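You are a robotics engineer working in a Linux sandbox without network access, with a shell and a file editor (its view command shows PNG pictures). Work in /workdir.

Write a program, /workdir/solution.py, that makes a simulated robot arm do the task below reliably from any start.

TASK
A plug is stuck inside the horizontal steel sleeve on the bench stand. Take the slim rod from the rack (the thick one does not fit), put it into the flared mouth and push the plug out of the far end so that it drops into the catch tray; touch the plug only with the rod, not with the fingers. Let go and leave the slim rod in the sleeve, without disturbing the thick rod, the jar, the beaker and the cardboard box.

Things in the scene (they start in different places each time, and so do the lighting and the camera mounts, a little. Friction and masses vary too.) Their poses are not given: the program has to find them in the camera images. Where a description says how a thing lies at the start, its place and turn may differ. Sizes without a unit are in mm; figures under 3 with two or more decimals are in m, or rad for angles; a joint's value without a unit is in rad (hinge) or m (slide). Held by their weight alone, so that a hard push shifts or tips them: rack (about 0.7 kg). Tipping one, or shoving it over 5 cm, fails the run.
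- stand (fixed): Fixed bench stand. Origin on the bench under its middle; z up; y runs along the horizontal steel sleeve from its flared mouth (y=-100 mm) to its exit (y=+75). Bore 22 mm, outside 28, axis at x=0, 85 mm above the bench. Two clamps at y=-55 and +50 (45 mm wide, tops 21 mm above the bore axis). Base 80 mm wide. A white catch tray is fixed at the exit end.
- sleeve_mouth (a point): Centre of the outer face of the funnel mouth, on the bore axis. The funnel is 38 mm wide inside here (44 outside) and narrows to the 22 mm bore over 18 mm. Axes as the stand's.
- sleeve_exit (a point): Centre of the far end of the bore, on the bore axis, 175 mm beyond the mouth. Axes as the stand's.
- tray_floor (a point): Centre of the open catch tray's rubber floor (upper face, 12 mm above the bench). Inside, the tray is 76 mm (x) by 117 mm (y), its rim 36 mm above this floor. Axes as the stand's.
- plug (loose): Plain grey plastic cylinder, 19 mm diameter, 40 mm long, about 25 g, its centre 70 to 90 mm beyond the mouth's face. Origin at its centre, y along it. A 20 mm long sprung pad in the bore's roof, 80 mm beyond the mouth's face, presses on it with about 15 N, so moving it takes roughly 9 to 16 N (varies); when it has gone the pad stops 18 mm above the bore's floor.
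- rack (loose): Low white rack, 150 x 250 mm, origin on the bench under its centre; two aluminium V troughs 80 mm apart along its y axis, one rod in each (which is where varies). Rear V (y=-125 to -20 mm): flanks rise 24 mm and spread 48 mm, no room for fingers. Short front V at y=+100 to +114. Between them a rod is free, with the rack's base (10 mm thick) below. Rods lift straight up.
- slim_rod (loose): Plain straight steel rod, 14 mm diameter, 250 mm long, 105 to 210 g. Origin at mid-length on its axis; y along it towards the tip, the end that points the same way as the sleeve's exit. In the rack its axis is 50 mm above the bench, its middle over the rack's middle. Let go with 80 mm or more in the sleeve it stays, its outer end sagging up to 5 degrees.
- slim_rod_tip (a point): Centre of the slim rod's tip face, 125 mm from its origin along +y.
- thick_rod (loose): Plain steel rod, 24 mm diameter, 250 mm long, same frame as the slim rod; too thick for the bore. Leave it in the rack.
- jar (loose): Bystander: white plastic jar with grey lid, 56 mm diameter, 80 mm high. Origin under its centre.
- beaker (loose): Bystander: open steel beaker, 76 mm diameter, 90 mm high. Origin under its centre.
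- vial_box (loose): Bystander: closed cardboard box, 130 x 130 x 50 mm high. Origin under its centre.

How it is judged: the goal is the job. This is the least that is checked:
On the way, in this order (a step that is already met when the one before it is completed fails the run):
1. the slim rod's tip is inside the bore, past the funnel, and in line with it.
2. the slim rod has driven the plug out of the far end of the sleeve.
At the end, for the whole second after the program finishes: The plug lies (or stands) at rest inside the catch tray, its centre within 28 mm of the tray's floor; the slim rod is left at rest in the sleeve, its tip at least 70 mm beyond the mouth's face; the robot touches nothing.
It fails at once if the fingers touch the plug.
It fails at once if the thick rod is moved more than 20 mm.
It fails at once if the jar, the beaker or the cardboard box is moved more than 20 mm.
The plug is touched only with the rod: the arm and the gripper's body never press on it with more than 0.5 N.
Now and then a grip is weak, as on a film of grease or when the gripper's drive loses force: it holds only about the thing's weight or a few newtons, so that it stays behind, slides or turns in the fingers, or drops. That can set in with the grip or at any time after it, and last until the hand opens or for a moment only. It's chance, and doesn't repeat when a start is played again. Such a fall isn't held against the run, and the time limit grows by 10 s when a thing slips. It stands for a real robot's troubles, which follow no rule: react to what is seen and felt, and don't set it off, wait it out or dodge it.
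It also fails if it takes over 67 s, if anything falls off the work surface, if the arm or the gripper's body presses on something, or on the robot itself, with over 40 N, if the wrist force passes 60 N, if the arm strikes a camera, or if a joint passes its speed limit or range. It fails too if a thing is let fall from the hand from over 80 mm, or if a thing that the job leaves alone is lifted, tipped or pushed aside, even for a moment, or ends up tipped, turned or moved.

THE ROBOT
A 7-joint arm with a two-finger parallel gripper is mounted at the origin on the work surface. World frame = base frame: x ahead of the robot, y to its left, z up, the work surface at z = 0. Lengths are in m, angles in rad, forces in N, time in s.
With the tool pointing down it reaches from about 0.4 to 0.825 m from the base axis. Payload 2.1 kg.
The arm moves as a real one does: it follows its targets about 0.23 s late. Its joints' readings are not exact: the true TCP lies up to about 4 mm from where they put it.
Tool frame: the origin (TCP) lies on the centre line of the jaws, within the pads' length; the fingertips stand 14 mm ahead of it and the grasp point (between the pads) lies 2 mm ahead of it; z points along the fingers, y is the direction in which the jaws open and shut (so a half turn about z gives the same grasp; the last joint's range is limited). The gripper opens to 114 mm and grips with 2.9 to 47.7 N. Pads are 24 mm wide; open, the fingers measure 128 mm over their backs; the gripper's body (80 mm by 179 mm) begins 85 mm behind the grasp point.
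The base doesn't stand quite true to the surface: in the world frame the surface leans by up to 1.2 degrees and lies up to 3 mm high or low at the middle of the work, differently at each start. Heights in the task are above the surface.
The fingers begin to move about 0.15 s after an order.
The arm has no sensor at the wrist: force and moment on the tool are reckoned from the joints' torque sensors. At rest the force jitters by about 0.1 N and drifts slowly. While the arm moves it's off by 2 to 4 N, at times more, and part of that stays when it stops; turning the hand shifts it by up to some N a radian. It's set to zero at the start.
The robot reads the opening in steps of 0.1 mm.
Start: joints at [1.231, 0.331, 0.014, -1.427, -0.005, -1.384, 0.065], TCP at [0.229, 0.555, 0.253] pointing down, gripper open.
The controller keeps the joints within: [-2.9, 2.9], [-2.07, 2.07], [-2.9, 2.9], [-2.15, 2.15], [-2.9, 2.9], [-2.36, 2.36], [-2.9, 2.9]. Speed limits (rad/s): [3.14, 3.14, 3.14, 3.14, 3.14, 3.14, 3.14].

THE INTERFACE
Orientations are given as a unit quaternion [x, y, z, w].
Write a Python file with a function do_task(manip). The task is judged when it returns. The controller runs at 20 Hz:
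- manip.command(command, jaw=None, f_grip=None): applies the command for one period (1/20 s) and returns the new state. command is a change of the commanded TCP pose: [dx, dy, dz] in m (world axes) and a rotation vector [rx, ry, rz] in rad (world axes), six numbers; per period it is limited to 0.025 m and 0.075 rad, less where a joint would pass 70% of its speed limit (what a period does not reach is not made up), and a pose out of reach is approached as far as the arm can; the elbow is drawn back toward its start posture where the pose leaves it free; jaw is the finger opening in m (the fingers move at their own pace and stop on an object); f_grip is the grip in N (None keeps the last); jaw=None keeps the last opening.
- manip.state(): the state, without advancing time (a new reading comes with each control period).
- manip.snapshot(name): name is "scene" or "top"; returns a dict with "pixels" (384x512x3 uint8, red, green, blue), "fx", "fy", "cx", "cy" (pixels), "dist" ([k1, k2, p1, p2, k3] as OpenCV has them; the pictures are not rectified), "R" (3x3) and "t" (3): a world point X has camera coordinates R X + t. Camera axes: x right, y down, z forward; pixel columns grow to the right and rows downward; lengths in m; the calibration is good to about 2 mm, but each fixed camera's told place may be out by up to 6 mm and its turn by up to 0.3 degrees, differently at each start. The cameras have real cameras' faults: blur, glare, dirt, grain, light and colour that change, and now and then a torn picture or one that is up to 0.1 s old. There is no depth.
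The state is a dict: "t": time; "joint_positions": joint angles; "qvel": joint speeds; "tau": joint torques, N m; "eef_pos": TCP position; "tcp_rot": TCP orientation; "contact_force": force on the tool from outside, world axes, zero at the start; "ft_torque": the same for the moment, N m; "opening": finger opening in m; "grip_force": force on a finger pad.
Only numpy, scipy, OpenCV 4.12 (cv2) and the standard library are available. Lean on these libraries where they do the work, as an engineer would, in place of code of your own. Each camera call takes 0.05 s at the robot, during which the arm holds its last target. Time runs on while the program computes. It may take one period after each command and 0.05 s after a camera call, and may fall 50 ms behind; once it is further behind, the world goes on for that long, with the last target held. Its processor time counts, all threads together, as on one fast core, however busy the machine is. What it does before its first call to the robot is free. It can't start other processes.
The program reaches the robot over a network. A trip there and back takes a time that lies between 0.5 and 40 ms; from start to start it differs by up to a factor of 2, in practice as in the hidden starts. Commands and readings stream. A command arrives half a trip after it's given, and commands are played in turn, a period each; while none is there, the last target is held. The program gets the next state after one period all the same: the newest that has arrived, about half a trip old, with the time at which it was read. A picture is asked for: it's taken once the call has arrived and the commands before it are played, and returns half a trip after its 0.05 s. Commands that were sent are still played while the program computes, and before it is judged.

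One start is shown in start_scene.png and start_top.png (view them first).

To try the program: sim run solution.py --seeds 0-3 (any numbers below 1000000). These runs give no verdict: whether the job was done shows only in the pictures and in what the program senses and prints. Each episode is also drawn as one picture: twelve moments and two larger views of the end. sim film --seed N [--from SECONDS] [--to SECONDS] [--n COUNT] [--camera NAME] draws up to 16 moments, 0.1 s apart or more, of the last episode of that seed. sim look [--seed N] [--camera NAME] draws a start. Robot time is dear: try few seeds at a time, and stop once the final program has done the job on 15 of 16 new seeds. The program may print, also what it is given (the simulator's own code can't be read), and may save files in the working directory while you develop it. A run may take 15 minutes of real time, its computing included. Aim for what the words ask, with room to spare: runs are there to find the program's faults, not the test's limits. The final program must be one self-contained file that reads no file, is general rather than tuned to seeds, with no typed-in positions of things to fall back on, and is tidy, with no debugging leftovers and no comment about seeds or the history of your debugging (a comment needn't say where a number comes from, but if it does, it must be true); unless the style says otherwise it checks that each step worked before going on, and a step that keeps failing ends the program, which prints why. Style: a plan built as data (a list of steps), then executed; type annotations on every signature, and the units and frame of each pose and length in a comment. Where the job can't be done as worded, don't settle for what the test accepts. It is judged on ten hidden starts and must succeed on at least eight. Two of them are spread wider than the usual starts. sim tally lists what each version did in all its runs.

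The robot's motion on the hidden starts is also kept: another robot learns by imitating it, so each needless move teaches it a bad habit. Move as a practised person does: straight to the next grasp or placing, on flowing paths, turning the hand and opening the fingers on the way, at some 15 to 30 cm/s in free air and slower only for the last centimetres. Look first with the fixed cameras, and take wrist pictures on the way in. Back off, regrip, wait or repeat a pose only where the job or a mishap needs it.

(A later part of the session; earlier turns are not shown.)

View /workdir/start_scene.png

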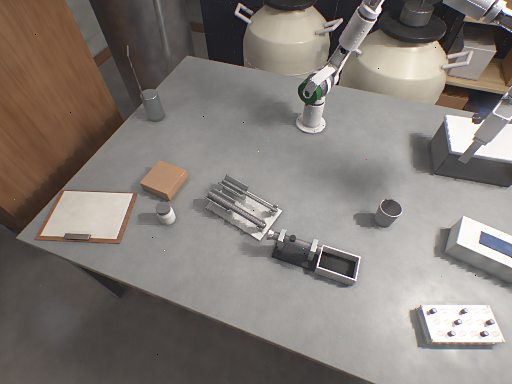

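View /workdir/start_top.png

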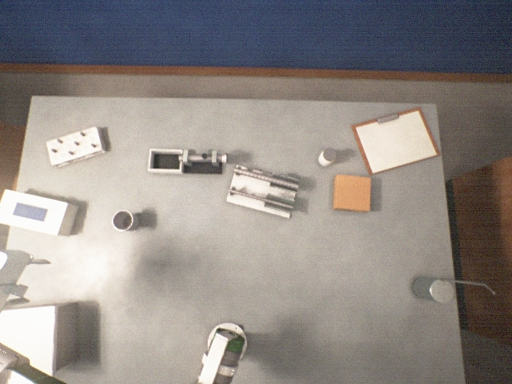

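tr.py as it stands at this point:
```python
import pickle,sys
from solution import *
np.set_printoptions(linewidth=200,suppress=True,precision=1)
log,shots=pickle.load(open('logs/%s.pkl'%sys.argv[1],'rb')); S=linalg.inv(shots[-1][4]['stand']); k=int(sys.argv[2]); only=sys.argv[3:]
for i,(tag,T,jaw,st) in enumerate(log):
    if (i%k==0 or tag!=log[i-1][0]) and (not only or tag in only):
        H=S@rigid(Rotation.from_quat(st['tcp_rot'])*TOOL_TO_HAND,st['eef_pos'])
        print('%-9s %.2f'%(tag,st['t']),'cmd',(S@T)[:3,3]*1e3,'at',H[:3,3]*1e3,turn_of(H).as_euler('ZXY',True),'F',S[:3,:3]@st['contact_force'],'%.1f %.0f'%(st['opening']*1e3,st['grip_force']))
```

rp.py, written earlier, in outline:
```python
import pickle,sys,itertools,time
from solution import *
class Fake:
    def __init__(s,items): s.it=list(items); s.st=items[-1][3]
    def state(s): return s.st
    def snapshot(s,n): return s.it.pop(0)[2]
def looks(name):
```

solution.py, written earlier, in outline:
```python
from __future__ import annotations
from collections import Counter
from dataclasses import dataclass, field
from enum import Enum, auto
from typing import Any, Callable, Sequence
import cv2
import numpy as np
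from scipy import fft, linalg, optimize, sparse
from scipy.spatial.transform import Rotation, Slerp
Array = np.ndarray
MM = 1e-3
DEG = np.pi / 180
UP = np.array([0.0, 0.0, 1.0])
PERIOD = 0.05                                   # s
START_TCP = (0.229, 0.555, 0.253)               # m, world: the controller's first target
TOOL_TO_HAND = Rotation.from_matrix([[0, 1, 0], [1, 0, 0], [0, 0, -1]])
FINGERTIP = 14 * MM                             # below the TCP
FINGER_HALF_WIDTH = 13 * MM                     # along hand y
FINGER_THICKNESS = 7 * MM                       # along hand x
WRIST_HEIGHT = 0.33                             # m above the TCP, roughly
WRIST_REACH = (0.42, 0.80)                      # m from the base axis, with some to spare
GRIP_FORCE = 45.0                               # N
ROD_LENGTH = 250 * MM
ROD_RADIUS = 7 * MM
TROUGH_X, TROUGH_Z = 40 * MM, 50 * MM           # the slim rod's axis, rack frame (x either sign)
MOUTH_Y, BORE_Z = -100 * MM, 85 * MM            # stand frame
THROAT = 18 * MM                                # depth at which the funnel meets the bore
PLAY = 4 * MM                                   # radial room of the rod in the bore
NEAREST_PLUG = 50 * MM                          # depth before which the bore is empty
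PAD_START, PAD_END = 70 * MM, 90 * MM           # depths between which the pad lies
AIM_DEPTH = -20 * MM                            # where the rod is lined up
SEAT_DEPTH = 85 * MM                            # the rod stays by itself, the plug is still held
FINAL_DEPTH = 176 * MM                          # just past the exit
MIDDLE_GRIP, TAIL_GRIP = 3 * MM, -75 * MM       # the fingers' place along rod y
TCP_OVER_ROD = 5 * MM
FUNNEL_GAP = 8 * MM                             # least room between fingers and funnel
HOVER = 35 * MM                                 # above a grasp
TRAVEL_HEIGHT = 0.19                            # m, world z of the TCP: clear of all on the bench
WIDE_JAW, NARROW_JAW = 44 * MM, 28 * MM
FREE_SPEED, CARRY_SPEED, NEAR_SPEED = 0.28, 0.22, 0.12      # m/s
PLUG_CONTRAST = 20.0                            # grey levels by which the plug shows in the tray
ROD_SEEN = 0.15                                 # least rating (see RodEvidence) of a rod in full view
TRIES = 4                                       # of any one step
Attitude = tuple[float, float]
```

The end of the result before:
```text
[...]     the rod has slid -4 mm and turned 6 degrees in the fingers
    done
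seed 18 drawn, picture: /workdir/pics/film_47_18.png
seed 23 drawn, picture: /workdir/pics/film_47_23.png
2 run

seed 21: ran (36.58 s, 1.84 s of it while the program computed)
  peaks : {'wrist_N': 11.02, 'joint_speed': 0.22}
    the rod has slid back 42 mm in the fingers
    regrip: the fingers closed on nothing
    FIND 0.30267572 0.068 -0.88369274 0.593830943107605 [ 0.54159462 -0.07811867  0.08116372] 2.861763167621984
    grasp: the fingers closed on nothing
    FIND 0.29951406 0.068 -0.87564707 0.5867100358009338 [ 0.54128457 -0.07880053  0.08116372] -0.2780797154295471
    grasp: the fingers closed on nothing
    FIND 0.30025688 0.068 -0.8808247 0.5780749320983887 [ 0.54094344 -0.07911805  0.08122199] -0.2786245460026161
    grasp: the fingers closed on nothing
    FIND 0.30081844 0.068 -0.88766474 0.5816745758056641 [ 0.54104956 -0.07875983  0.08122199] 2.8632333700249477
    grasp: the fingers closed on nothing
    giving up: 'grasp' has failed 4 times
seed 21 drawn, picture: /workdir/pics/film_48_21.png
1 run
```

```bash
cd /workdir; export OMP_NUM_THREADS=1 OPENBLAS_NUM_THREADS=1; python3 tr.py e021 3 seat regrip eject | head -90; echo; python3 tr.py d023 2 seat regrip | head -50; python3 tr.py b016 1 grasp | tail -28; sim film --seed 21 --from 10 --to 18 --n 12; sim film --seed 23 --from 9 --to 14 --n 12
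```

```text
seat      7.70 cmd [  -0.  -241.5   97.9] at [   0.4 -242.2   97.7] [-0.5 -2.7  0. ] F [ 1.   1.2 -0.8] 13.1 45
seat      7.80 cmd [  -0.  -237.    97.6] at [  -0.1 -241.9   97.5] [-0.3 -2.9  0. ] F [ 1.5  1.1 -0.3] 13.1 45
seat      7.95 cmd [  -0.  -226.5   97.1] at [  -0.3 -239.7   97.3] [-0.4 -3.   0. ] F [ 1.4  0.8 -2. ] 13.1 45
seat      8.10 cmd [  -0.  -216.    96.5] at [  -0.4 -228.9   96.9] [-0.3 -3.  -0. ] F [-0.5  0.3 -1.1] 13.1 45
seat      8.25 cmd [   0.  -205.5   96. ] at [  -0.7 -218.3   96.7] [-0.2 -3.  -0.1] F [ 1.2  1.6 -2.8] 13.1 45
seat      8.40 cmd [  -0.  -195.    95.4] at [  -2.6 -213.5   96.5] [ 0.2 -3.5  0.2] F [-2.9 -2.4 -2.3] 13.1 45
seat      8.55 cmd [  -0.  -184.5   94.9] at [  -4.8 -203.5   94.1] [ 0.2 -3.5  0.5] F [-5.  -3.2 -2.4] 13.1 45
seat      8.70 cmd [  -0.2 -174.1   94.3] at [  -6.8 -192.1   92.2] [ 0.3 -3.3  0.8] F [-5.1 -2.8 -2.7] 13.1 46
seat      8.85 cmd [  -0.5 -163.6   93.8] at [  -7.6 -170.2   90.7] [ 0.7 -2.7  0.8] F [-4.4 -0.7 -3.6] 13.1 45
seat      9.00 cmd [  -0.7 -153.6   93.3] at [  -8.  -161.7   90. ] [ 0.5 -2.8  0.9] F [-5.7  0.1 -4.3] 13.1 45
seat      9.15 cmd [  -1.  -146.1   92.9] at [  -8.4 -151.5   89.4] [ 0.4 -2.8  0.8] F [-4.   0.3 -4.2] 13.1 45
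seat      9.30 cmd [  -1.2 -141.5   92.6] at [  -8.4 -148.    89.3] [ 0.3 -3.   0.9] F [-4.3 -2.4 -3.6] 13.1 45
seat      9.45 cmd [  -1.4 -137.8   92.4] at [  -8.4 -147.9   89.4] [ 0.2 -3.5  0.9] F [-5.2 -4.1 -2.7] 13.1 45
seat      9.60 cmd [  -1.7 -134.1   92.2] at [  -8.5 -147.7   89.5] [ 0.1 -3.8  0.9] F [-5.9 -6.3 -1.9] 13.1 45
seat      9.75 cmd [  -2.  -130.3   92. ] at [  -8.6 -146.4   89.4] [-0.  -3.9  0.9] F [-6.7 -6.3 -2.1] 13.1 45
seat      9.90 cmd [  -2.5 -126.6   91.8] at [  -8.6 -144.3   89.4] [-0.1 -4.   0.9] F [-6.4 -7.2 -2.4] 13.1 45
seat      10.05 cmd [  -2.9 -122.8   91.6] at [  -8.8 -140.9   89.3] [-0.1 -4.   0.9] F [-5.3 -6.8 -1.8] 13.1 45
seat      10.20 cmd [  -0.  -138.7   91.8] at [  -8.8 -138.    89.1] [-0.1 -3.8  0.9] F [-6.  -5.3 -2.3] 13.1 45
seat      10.35 cmd [  -0.  -139.    86.9] at [  -8.1 -138.2   87.7] [ 0.4 -2.7  1.1] F [-7.6 -3.4 -2.7] 13.1 45
regrip    10.56 cmd [  -0.  -139.    86.5] at [  -8.  -138.8   83.4] [ 0.3 -0.4  1.3] F [-7.8 -3.9 -0.4] 13.1 45
regrip    10.61 cmd [  -0.  -139.    86.5] at [  -7.9 -138.7   83.1] [ 0.4 -0.2  1.3] F [-8.1 -3.3 -0.2] 13.1 45
regrip    10.76 cmd [  -0.  -139.    86.5] at [   0.5 -138.8   84. ] [-0.4  0.3 -0.1] F [ 1.4 -0.3  0.6] 21.5 0
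regrip    10.91 cmd [   0.  -145.6   85.6] at [  -1.5 -132.6   84.8] [0.2 0.8 0.1] F [0.5 1.1 0.3] 27.8 0
regrip    11.06 cmd [  -0.  -164.7   83.2] at [   1.  -140.4   86. ] [ 0.3  0.9 -0.2] F [-0.   2.4  0.3] 28.0 0
regrip    11.21 cmd [   0.  -186.9   80.9] at [   0.9 -160.5   83.8] [ 0.   1.  -0.1] F [0.7 1.9 0.6] 28.0 0
regrip    11.36 cmd [   0.  -209.2   79.6] at [   0.5 -183.9   81.3] [-0.2  1.3 -0.1] F [1.3 1.7 0.6] 28.0 0
regrip    11.51 cmd [  -0.  -231.3   78.4] at [   0.5 -207.2   79.7] [-0.3  1.7 -0. ] F [1.5 1.8 0.1] 28.0 0
regrip    11.66 cmd [   0.  -248.    77.6] at [   0.5 -230.1   78.6] [-0.4  2.1 -0. ] F [ 1.5  0.2 -0.4] 28.0 0
regrip    11.81 cmd [   0.  -257.1   77.1] at [   0.1 -245.9   77.7] [-0.3  2.5 -0. ] F [0.7 0.2 0.6] 28.0 0
regrip    11.96 cmd [  -0.  -258.8   77. ] at [  -0.1 -255.    77.4] [-0.3  2.8 -0. ] F [0.3 0.2 0.8] 28.0 0
regrip    12.11 cmd [  -0.  -258.8   77. ] at [  -0.3 -258.6   77.3] [-0.2  2.8 -0.1] F [0.8 0.6 0.7] 25.0 0
regrip    12.26 cmd [  -0.  -258.8   77. ] at [  -0.4 -259.2   77.1] [-0.1  2.9 -0. ] F [1.  1.5 1.1] 6.8 1
regrip    12.41 cmd [  -0.  -258.8   77. ] at [  -0.2 -259.2   77.1] [-0.1  2.9 -0. ] F [0.5 1.1 2. ] 0.5 2

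seat      7.92 cmd [   0.  -241.5   97.9] at [   0.9 -241.2   99.5] [ 0.2 -3.  -0.1] F [-1.1  1.9 -1.7] 13.9 3
seat      8.02 cmd [   0.  -237.    97.6] at [   0.4 -241.3   98.5] [ 0.1 -3.  -0.1] F [-1.4  1.3 -0.8] 13.9 3
seat      8.12 cmd [   0.  -230.    97.3] at [  -0.1 -239.6   97.2] [-0.1 -3.  -0. ] F [-0.7  1.1 -1.7] 13.9 3
seat      8.22 cmd [   0.  -223.    96.9] at [  -0.7 -235.8   95.6] [-0.2 -3.   0.1] F [-0.8  1.7 -2.3] 13.9 3
seat      8.32 cmd [   0.  -216.    96.5] at [  -1.  -229.1   94.2] [-0.2 -3.   0.2] F [-1.7  1.6 -2.6] 13.9 3
seat      8.42 cmd [   0.  -209.    96.2] at [  -0.7 -221.9   94.4] [-0.1 -3.   0.2] F [-0.7  1.3 -2.8] 13.9 3
seat      8.52 cmd [   0.  -202.    95.8] at [  -0.5 -214.7   94.8] [-0.1 -3.   0.1] F [ 0.7  1.9 -2.3] 13.9 3
seat      8.62 cmd [   0.  -195.    95.4] at [  -0.4 -207.5   95. ] [-0.1 -3.   0. ] F [-0.5  2.  -2.1] 13.9 3
seat      8.72 cmd [   0.  -188.    95.1] at [  -0.3 -200.4   95. ] [-0.1 -3.   0. ] F [-1.1  2.2 -2.4] 13.9 3
seat      8.82 cmd [   0.  -181.    94.7] at [  -0.3 -193.4   94.8] [-0.1 -3.   0. ] F [-0.9  2.1 -2.7] 13.9 3
seat      8.92 cmd [   0.  -174.1   94.3] at [  -0.3 -186.5   94.5] [-0.1 -3.  -0. ] F [-0.8  0.9 -2.1] 13.9 3
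seat      9.02 cmd [   0.  -167.1   94. ] at [  -0.3 -179.5   94.2] [-0.1 -3.  -0. ] F [-0.6  1.  -1.9] 13.9 3
seat      9.12 cmd [   0.  -160.1   93.6] at [  -0.3 -172.5   93.8] [-0.1 -3.  -0. ] F [-0.7  1.6 -2.5] 13.9 3
seat      9.22 cmd [   0.  -153.1   93.2] at [  -0.3 -165.5   93.4] [-0.1 -3.  -0. ] F [-0.6  1.1 -2. ] 13.9 3
seat      9.32 cmd [   0.  -147.    92.9] at [  -0.3 -158.6   93.1] [ 0.1 -3.   0. ] F [-0.9  1.2 -1.6] 13.9 3
seat      9.42 cmd [   0.  -142.2   92.7] at [  -0.4 -155.9   93.3] [ 0.1 -3.5  0. ] F [-1.  -1.2 -1.3] 13.9 3
seat      9.52 cmd [   0.  -138.3   92.5] at [  -1.7 -155.8   93.6] [-0.4 -3.7  0.1] F [-1.3 -1.8 -1.8] 13.9 3
seat      9.62 cmd [   0.  -134.4   92.3] at [  -2.5 -152.6   93.2] [-0.6 -3.7  0.3] F [-1.7 -4.8 -1.4] 13.9 3
seat      9.72 cmd [   0.  -131.    92.1] at [  -2.5 -148.    92.8] [-0.6 -3.7  0.3] F [-1.7 -4.4 -1.8] 13.9 3
seat      9.82 cmd [   0.  -128.4   91.9] at [  -2.5 -144.3   92.5] [-0.7 -3.7  0.3] F [-1.1 -4.  -2.1] 13.9 3
seat      9.92 cmd [   0.  -125.9   91.8] at [  -2.5 -141.1   92.3] [-0.7 -3.7  0.3] F [-1.3 -4.5 -2.3] 13.9 3
seat      10.02 cmd [   0.  -138.7   92.5] at [  -2.5 -138.4   92.1] [-0.8 -3.6  0.3] F [-0.  -2.9 -3. ] 13.9 3
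seat      10.12 cmd [   0.  -138.8   89.9] at [  -2.2 -138.3   92. ] [-0.6 -3.4  0.2] F [-0.3 -1.3 -2.6] 13.9 3
seat      10.22 cmd [   0.  -139.    86.9] at [  -1.4 -138.4   90.6] [-0.2 -2.4  0.1] F [ 0.7 -1.4 -1.3] 13.9 3
regrip    10.42 cmd [   0.  -139.    86.5] at [  -0.8 -138.6   87.3] [ 0.1 -0.2  0.1] F [-1.   0.  -1.5] 13.1 45
regrip    10.52 cmd [   0.  -139.    86.5] at [  -0.5 -138.6   86.7] [0.1 0.2 0. ] F [-0.7 -0.1 -0.5] 13.1 45
regrip    10.62 cmd [   0.  -139.    86.5] at [   0.2 -133.    86.3] [-0.3  0.9 -0. ] F [-1.1 -0.3  0.1] 21.5 0
regrip    10.72 cmd [   0.  -139.7   86.2] at [   2.2 -128.3   86. ] [ 0.3  1.1 -0.4] F [-2.   2.2  0.4] 27.2 0
regrip    10.82 cmd [   0.  -145.    83.6] at [   1.6 -132.7   85.8] [ 0.2  1.  -0.3] F [-0.7  1.7 -1.4] 27.9 0
regrip    10.92 cmd [   0.  -155.8   78.6] at [   1.  -138.2   85.2] [ 0.2  1.1 -0.3] F [-1.   2.7  0.2] 28.0 0
regrip    11.02 cmd [   0.  -169.7   73. ] at [   1.  -148.7   83.4] [ 0.1  1.5 -0.3] F [-0.8  2.6  1. ] 28.0 0
regrip    11.12 cmd [  -0.  -184.    68.9] at [   0.6 -161.    78.6] [ 0.   2.4 -0.2] F [-1.3  2.5  0.1] 28.0 0
regrip    11.22 cmd [  -0.  -198.7   66.4] at [  -0.2 -174.5   73.7] [ 0.1  3.5 -0.1] F [-0.6  2.7  0.7] 28.0 0
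regrip    11.32 cmd [  -0.  -212.3   64.1] at [  -1.9 -188.8   68.7] [0.  4.8 0. ] F [-1.1  1.8  0.1] 28.0 0
regrip    11.42 cmd [  -0.  -222.6   62.4] at [  -2.3 -203.8   65.7] [-0.1  6.   0.1] F [-2.1  3.2  0.2] 28.0 0
regrip    11.52 cmd [  -0.  -229.4   61.2] at [  -2.7 -217.6   63.5] [-0.3  7.1  0.1] F [-1.1  1.3  1.6] 28.0 0
regrip    11.62 cmd [  -0.  -232.8   60.6] at [  -2.6 -226.    61.9] [-0.3  8.2  0.1] F [-0.8  1.5  0.3] 28.0 0
regrip    11.72 cmd [   0.  -233.3   60.6] at [  -1.8 -231.    61. ] [-0.3  8.9  0. ] F [-0.4  1.7  0.2] 28.0 0
regrip    11.82 cmd [   0.  -233.3   60.6] at [  -1.2 -232.7   60.5] [-0.2  9.3  0. ] F [-0.2  2.   0.8] 25.0 0
regrip    11.92 cmd [   0.  -233.3   60.6] at [  -0.7 -232.8   60.3] [-0.1  9.5  0. ] F [-0.6  2.3  1.1] 13.4 0
regrip    12.02 cmd [   0.  -233.3   60.6] at [  -0.5 -232.8   60.2] [-0.   9.6  0. ] F [-0.5  2.1  1.1] 2.4 0
regrip    12.12 cmd [   0.  -233.3   60.6] at [  -0.3 -232.6   60.1] [-0.   9.6  0. ] F [-0.5  2.4  1.1] 0.5 0
seat      20.24 cmd [  -0.  -235.8  104.7] at [   0.  -235.6  102.8] [ 0.1 -7.2  0. ] F [-1.   1.1 -3.9] 13.1 45
seat      20.29 cmd [  -0.  -234.3  104.6] at [   0.5 -232.7  102.9] [ 0.2 -7.6  0. ] F [-1.4  3.  -2.5] 13.1 45
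seat      20.39 cmd [  -0.  -227.8  104.3] at [   0.1 -232.7  103.3] [ 0.2 -8.4  0. ] F [-1.3  0.9 -1.9] 13.1 45
seat      20.49 cmd [  -0.  -220.8  103.9] at [  -0.6 -232.4  103.2] [-0.2 -8.8  0. ] F [-1.2  0.1 -1.1] 13.1 45
seat      20.59 cmd [  -0.  -213.8  103.5] at [  -0.7 -227.3  102.6] [-0.3 -8.9  0. ] F [-2.   2.1 -2.2] 13.1 45
seat      20.69 cmd [  -0.  -206.8  103.2] at [  -0.6 -221.   102. ] [-0.3 -9.   0. ] F [-1.9  0.3 -1.8] 13.1 45
seat      20.79 cmd [  -0.  -199.8  102.8] at [  -0.7 -214.5  101.6] [-0.2 -9.1  0.1] F [-2.1  1.2 -0.3] 13.1 45
seat      20.89 cmd [  -0.  -192.9  102.4] at [  -0.1 -208.7  102.6] [-0.  -9.2  0. ] F [-0.1 -1.3  0.8] 13.1 45
grasp     6.34 cmd [-158.8 -127.    55. ] at [-159.3 -127.3   54.5] [-9.5 -0.   0. ] F [-0.9 -0.8  0.7] 29.3 0
grasp     6.39 cmd [-158.8 -127.    55. ] at [-159.4 -127.3   54.1] [-9.5 -0.   0.1] F [-1.1 -1.3  0.3] 22.8 0
grasp     6.44 cmd [-158.8 -127.    55. ] at [-159.  -127.4   53.7] [-9.5 -0.   0. ] F [-1.  -0.3  0.3] 16.1 1
grasp     6.49 cmd [-158.8 -127.    55. ] at [-158.3 -127.7   53.7] [-9.2 -0.1 -0.1] F [ 1.  -0.8  1.5] 13.1 45
grasp     6.54 cmd [-158.8 -127.    55. ] at [-158.3 -127.6   53.7] [-9.3 -0.1 -0. ] F [ 0.6 -0.2  1.7] 13.1 45
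grasp     12.19 cmd [-158.7 -127.    90. ] at [-159.4 -127.9   91.5] [-9.5 -0.   0. ] F [-0.4  0.9  1. ] 44.0 0
grasp     12.24 cmd [-158.7 -127.    89.3] at [-159.3 -127.7   90.9] [-9.5  0.   0. ] F [-0.9  0.   1.3] 44.0 0
grasp     12.29 cmd [-158.7 -127.    87.4] at [-159.2 -127.4   90.3] [-9.5  0.  -0. ] F [-0.9  0.2  1.2] 44.0 0
grasp     12.34 cmd [-158.7 -127.    84.1] at [-159.1 -127.3   89.5] [-9.5  0.  -0. ] F [-1.8 -0.   0.7] 44.0 0
grasp     12.39 cmd [-158.8 -127.    79.4] at [-159.  -127.3   88.1] [-9.5  0.  -0. ] F [-0.9 -0.1  1.6] 44.0 0
grasp     12.44 cmd [-158.8 -127.    73.9] at [-158.9 -127.3   85.9] [-9.5  0.  -0. ] F [-0.5 -0.2  2. ] 44.0 0
grasp     12.49 cmd [-158.8 -127.    68.9] at [-158.9 -127.2   82.7] [-9.5  0.  -0. ] F [ 0.4 -0.4  1.2] 44.0 0
grasp     12.54 cmd [-158.8 -127.    64.6] at [-159.  -127.2   78.8] [-9.5  0.  -0. ] F [0.1 0.1 1. ] 44.0 0
grasp     12.59 cmd [-158.8 -127.    61.2] at [-159.1 -127.2   74.7] [-9.5  0.   0. ] F [-0.3 -0.4 -0. ] 44.0 0
grasp     12.64 cmd [-158.8 -127.    58.5] at [-159.3 -127.3   70.6] [-9.5 -0.   0. ] F [-1.2 -0.6 -0.1] 44.0 0
grasp     12.69 cmd [-158.8 -127.    56.5] at [-159.3 -127.3   66.8] [-9.5 -0.   0. ] F [ 0.5 -0.4 -0.4] 44.0 0
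grasp     12.74 cmd [-158.8 -127.    55.4] at [-159.4 -127.4   63.5] [-9.5 -0.   0. ] F [ 0.5 -1.5 -0.2] 44.0 0
grasp     12.79 cmd [-158.8 -127.    55. ] at [-159.4 -127.3   60.8] [-9.5 -0.   0. ] F [ 1.3 -0.8 -0.3] 44.0 0
grasp     12.84 cmd [-158.8 -127.    55. ] at [-159.4 -127.3   58.7] [-9.5 -0.   0. ] F [ 0.6 -0.9 -0.2] 44.0 0
grasp     12.89 cmd [-158.8 -127.    55. ] at [-159.4 -127.3   57.3] [-9.5 -0.   0. ] F [-0.  -0.1  0.3] 44.0 0
grasp     12.94 cmd [-158.8 -127.    55. ] at [-159.3 -127.3   56.3] [-9.5 -0.   0. ] F [0.3 0.  0.6] 44.0 0
grasp     12.99 cmd [-158.8 -127.    55. ] at [-159.3 -127.2   55.7] [-9.5  0.   0. ] F [0.3 0.  0.6] 41.1 0
grasp     13.04 cmd [-158.8 -127.    55. ] at [-159.2 -127.2   55.3] [-9.5  0.   0. ] F [ 0.4 -0.1 -0.2] 35.6 0
grasp     13.09 cmd [-158.8 -127.    55. ] at [-159.2 -127.1   55.1] [-9.5  0.  -0. ] F [ 0.4 -0.2  0. ] 29.3 0
grasp     13.14 cmd [-158.8 -127.    55. ] at [-159.2 -127.1   54.9] [-9.5  0.  -0. ] F [ 0.6 -0.3  0.2] 22.8 0
grasp     13.19 cmd [-158.8 -127.    55. ] at [-159.1 -127.1   54.8] [-9.5  0.  -0. ] F [ 0.4 -0.3  0.5] 16.1 0
grasp     13.24 cmd [-158.8 -127.    55. ] at [-158.4 -127.4   54.8] [-9.3 -0.  -0.1] F [ 1.2 -1.8  0.9] 13.1 45
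grasp     13.29 cmd [-158.8 -127.    55. ] at [-158.5 -127.3   54.7] [-9.3  0.  -0.1] F [ 1.3 -1.3  1.2] 13.1 45
picture: /workdir/pics/part_0_21.png
picture: /workdir/pics/part_1_23.png
Exception ignored on flushing sys.stdout:
BrokenPipeError: [Errno 32] Broken pipe
```

View /workdir/pics/part_1_23.png

```bash
cd /workdir; export OMP_NUM_THREADS=1 OPENBLAS_NUM_THREADS=1; cat > vcal.py <<'E'
from rp import *
from multiprocessing import Pool
import solution
def one(name):
    log,shots=pickle.load(open('logs/%s.pkl'%name,'rb'))
    m=Fake([s for s in shots if s[0]=='survey']); job=Job(Arm(m),Cameras(m)); survey(job)
    m=Fake([s for s in shots if s[0]=='calibrate']); job.cameras.manip=m; V=job.cameras.look(len(m.it)//2)
    m.st=[l for l in log if l[0]=='calibrate'][0][3]; arm=Arm(m)
    fits=[fit_hand(v,arm.hand,arm.opening) for v in V]; ims=[]
    P=np.array([[*s.frame[:2,3]*1e3,yaw_of(s.frame)/DEG] for s in job.sightings])
    seen=[Sighting(i,V[i],'hand',f) for i,f in enumerate(fits) if f is not None]; st,rk,_=reconcile(job.sightings+seen,arm.hand)
    o=name+' hand '+' '.join('None' if f is None else str(v.extrinsic[:2,:3]@(f[:3,3]-arm.hand[:3,3])*1e3) for f,v in zip(fits,V))+' stand %s rack %s'%(P[0]-P[1],P[2]-P[3])+' moved %s %s'%((st-job.stand)[:3,3]*1e3,(rk-job.rack)[:3,3]*1e3)
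    def draw(v,T,pts,c):
        u,w=v.project(place(T,c)).astype(int); k=4; g=v.grey[w-35:w+35,u-52:u+52]; g=(g-g.min())/np.ptp(g)*255
        im=cv2.cvtColor(cv2.resize(g,None,fx=k,fy=k,interpolation=cv2.INTER_CUBIC).clip(0,255).astype(np.uint8),cv2.COLOR_GRAY2BGR)
        for p in ((v.project(place(T,np.array(pts)*MM))-[u-52,w-35]+.5)*k-.5).round().astype(int): cv2.circle(im,p,2,(0,0,255),-1)
        ims.append(im)
    for f,v in zip(fits,V): draw(v,arm.hand if f is None else f,[(x,y,183) for x in(-87,87) for y in(-15,0,15)]+[(x,y,183) for x in(-70,-40,40,70) for y in(-21.4,21.4)],(0,0,.16))
    for s in job.sightings[:2]: draw(s.view,s.frame,[(x,y,48) for x in(-40,40) for y in(78,199)]+[(x,y,106) for x in(-22,22) for y in(-55,50)]+[(0,-100,85),(40,-76,12),(-40,-76,12)],(0,.05,.05))
    return o,np.hstack(ims)
with Pool(4) as p: R=p.map(one,sys.argv[1:])
print(*[r[0] for r in R],sep='\n'); cv2.imwrite('z.png',np.vstack([r[1] for r in R[:6]]))
E
python3 vcal.py e021 d023 d018 b016 c022 c000 a015 b017 c020 r00{5..9} r01{0..4}
```

View /workdir/z.png

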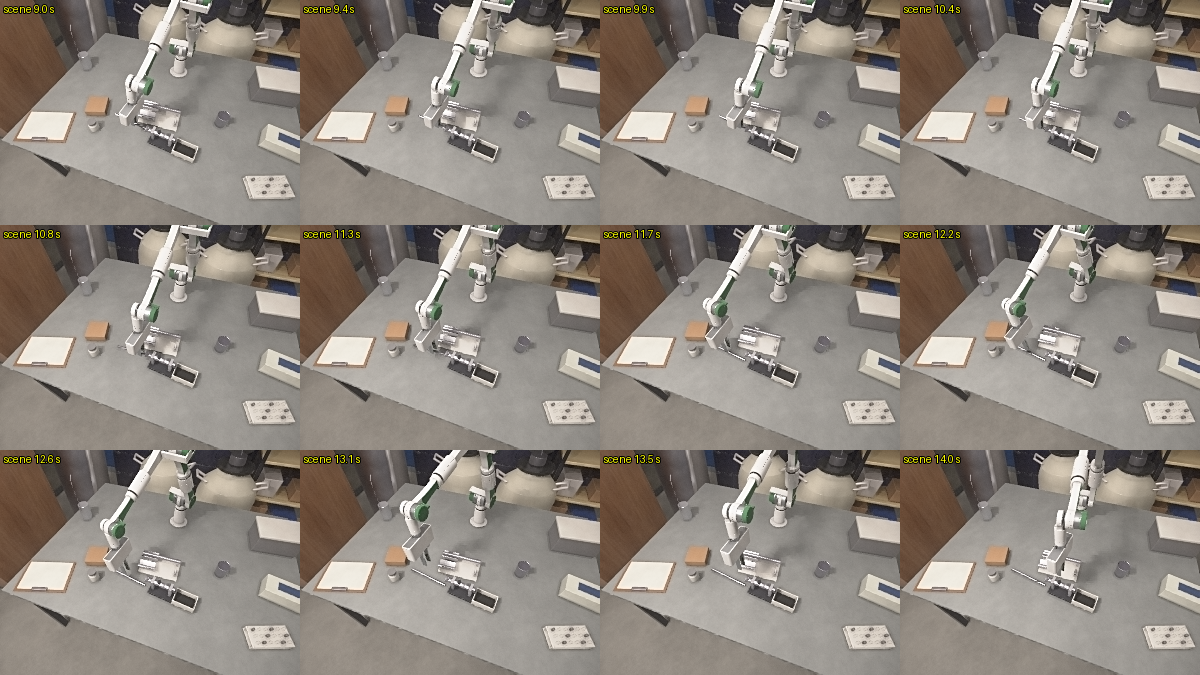

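```text
e021 hand [-6.9 14.6] [-0.7 -4.8] stand [ 4.3  6.7 -0.3] rack [4.6 4.7 0.1] moved [ 9.8 -2.1  4.5] [ 9.8 -0.8  4.3]
d023 hand [2.5 0. ] [ 0.6 -4.6] stand [ 2.1 -3.9 -0.9] rack [ 6.1 -4.7  0.1] moved [ 2.   1.6 -1.3] [ 1.9  1.6 -1.4]
d018 hand [-0.3  1. ] [2.6 1.2] stand [-1.9 -1.5 -0.5] rack [-5.8 -3.4 -0.1] moved [ 0.6 -1.6 -0.8] [ 0.6 -1.7 -0.9]
b016 hand [2.7 6.3] [2.4 2.6] stand [-9.9 -8.7 -0.1] rack [-12.1 -10.3   0.4] moved [ 2.5  0.1 -0.5] [ 2.5  0.  -0.7]
c022 hand [2.  4.7] [ 5.4 -6.2] stand [-2.3 -5.3 -0.7] rack [-0.8 -1.4 -0.4] moved [ 5.6 -0.9 -2.1] [ 5.5 -0.9 -2.5]
c000 hand [ 0.5 -1.8] [-1.1 -7.3] stand [ 5.8  0.8 -1.1] rack [ 2.6  0.8 -1.2] moved [ 2.9  2.  -3.6] [ 2.5  2.1 -3.7]
a015 hand [-0.8  1.1] [ 3.  -3.7] stand [ 1.8 -0.8 -0.3] rack [-6.6 -4.4  0. ] moved [ 2.9 -1.1 -3.6] [ 3.  -1.5 -3.9]
b017 hand [-5.4  6.8] [ 0.8 -1.9] stand [-7.1  3.4 -1.2] rack [-4.8  7.   0.1] moved [ 3.7 -2.9  0.2] [ 3.9 -2.8  0. ]
c020 hand [3.3 0.2] None stand [ 2.1 -0.3  0.2] rack [-0.8 -5.9  1. ] moved [1.3 2.3 0.4] [1.4 2.4 0.3]
r005 hand [-0.9  2.1] [-2.  -5.9] stand [ 2.9  1.2 -1.4] rack [-1.8  6.6 -1.4] moved [ 3.1  0.7 -1.7] [ 2.9  0.6 -2.1]
r006 hand [-0.2  0.7] [-2.5 -4.7] stand [-0.1  1.7 -0.2] rack [-2.5  0.5 -0.1] moved [ 2.1  2.1 -3. ] [ 1.9  1.7 -3.2]
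r007 hand None [ 3.3 -6.2] stand [ 5.4 -3.7 -1. ] rack [ 6.9 -3.4 -0.9] moved [ 4.   0.  -1.3] [ 4.1  0.  -1.5]
r008 hand [4.1 2.1] [-4.6 -1.1] stand [-9.9  0.7 -0.4] rack [-10.3  -3.5   0.3] moved [ 0.7  5.  -3.2] [ 0.6  4.6 -3.5]
r009 hand [-4.6 -5.3] [ 4.2 -7.2] stand [ 4.   0.6 -1. ] rack [ 7.7  4.5 -0.2] moved [ 0.4 -3.4 -5.8] [-0.3 -3.9 -5.8]
r010 hand [-1.8  4.3] [ 3.5 -2.6] stand [-3.8 -2.5 -0.3] rack [-4.7 -1.  -0.9] moved [ 3.8 -2.1 -1.9] [ 3.8 -2.2 -1.9]
r011 hand [-1.5  7.4] [-2.6 -6.8] stand [-6.8  5.2 -0.7] rack [-9.4  2.4  1.4] moved [ 6.7  2.  -3.2] [ 6.5  2.  -3.6]
r012 hand [-5.   2.1] [-1.  -1.1] stand [-7.   6.7 -0.1] rack [-9.7  3.5  0.5] moved [ 1.5 -1.2 -3.2] [ 1.2 -1.8 -3.5]
r013 hand [-5.3 -3.4] [ 1.4 -6.7] stand [ 8.1  5.7 -0.3] rack [ 5.9  5.6 -0.6] moved [ 1.7 -2.  -3.5] [ 1.2 -2.4 -3.6]
r014 hand [-6.1  0.9] [ 3.7 -3.4] stand [-0.9  1.  -0.2] rack [ 2.5 -0.1 -0.6] moved [ 2.4 -4.1 -2.4] [ 2.1 -4.5 -2.5]
```

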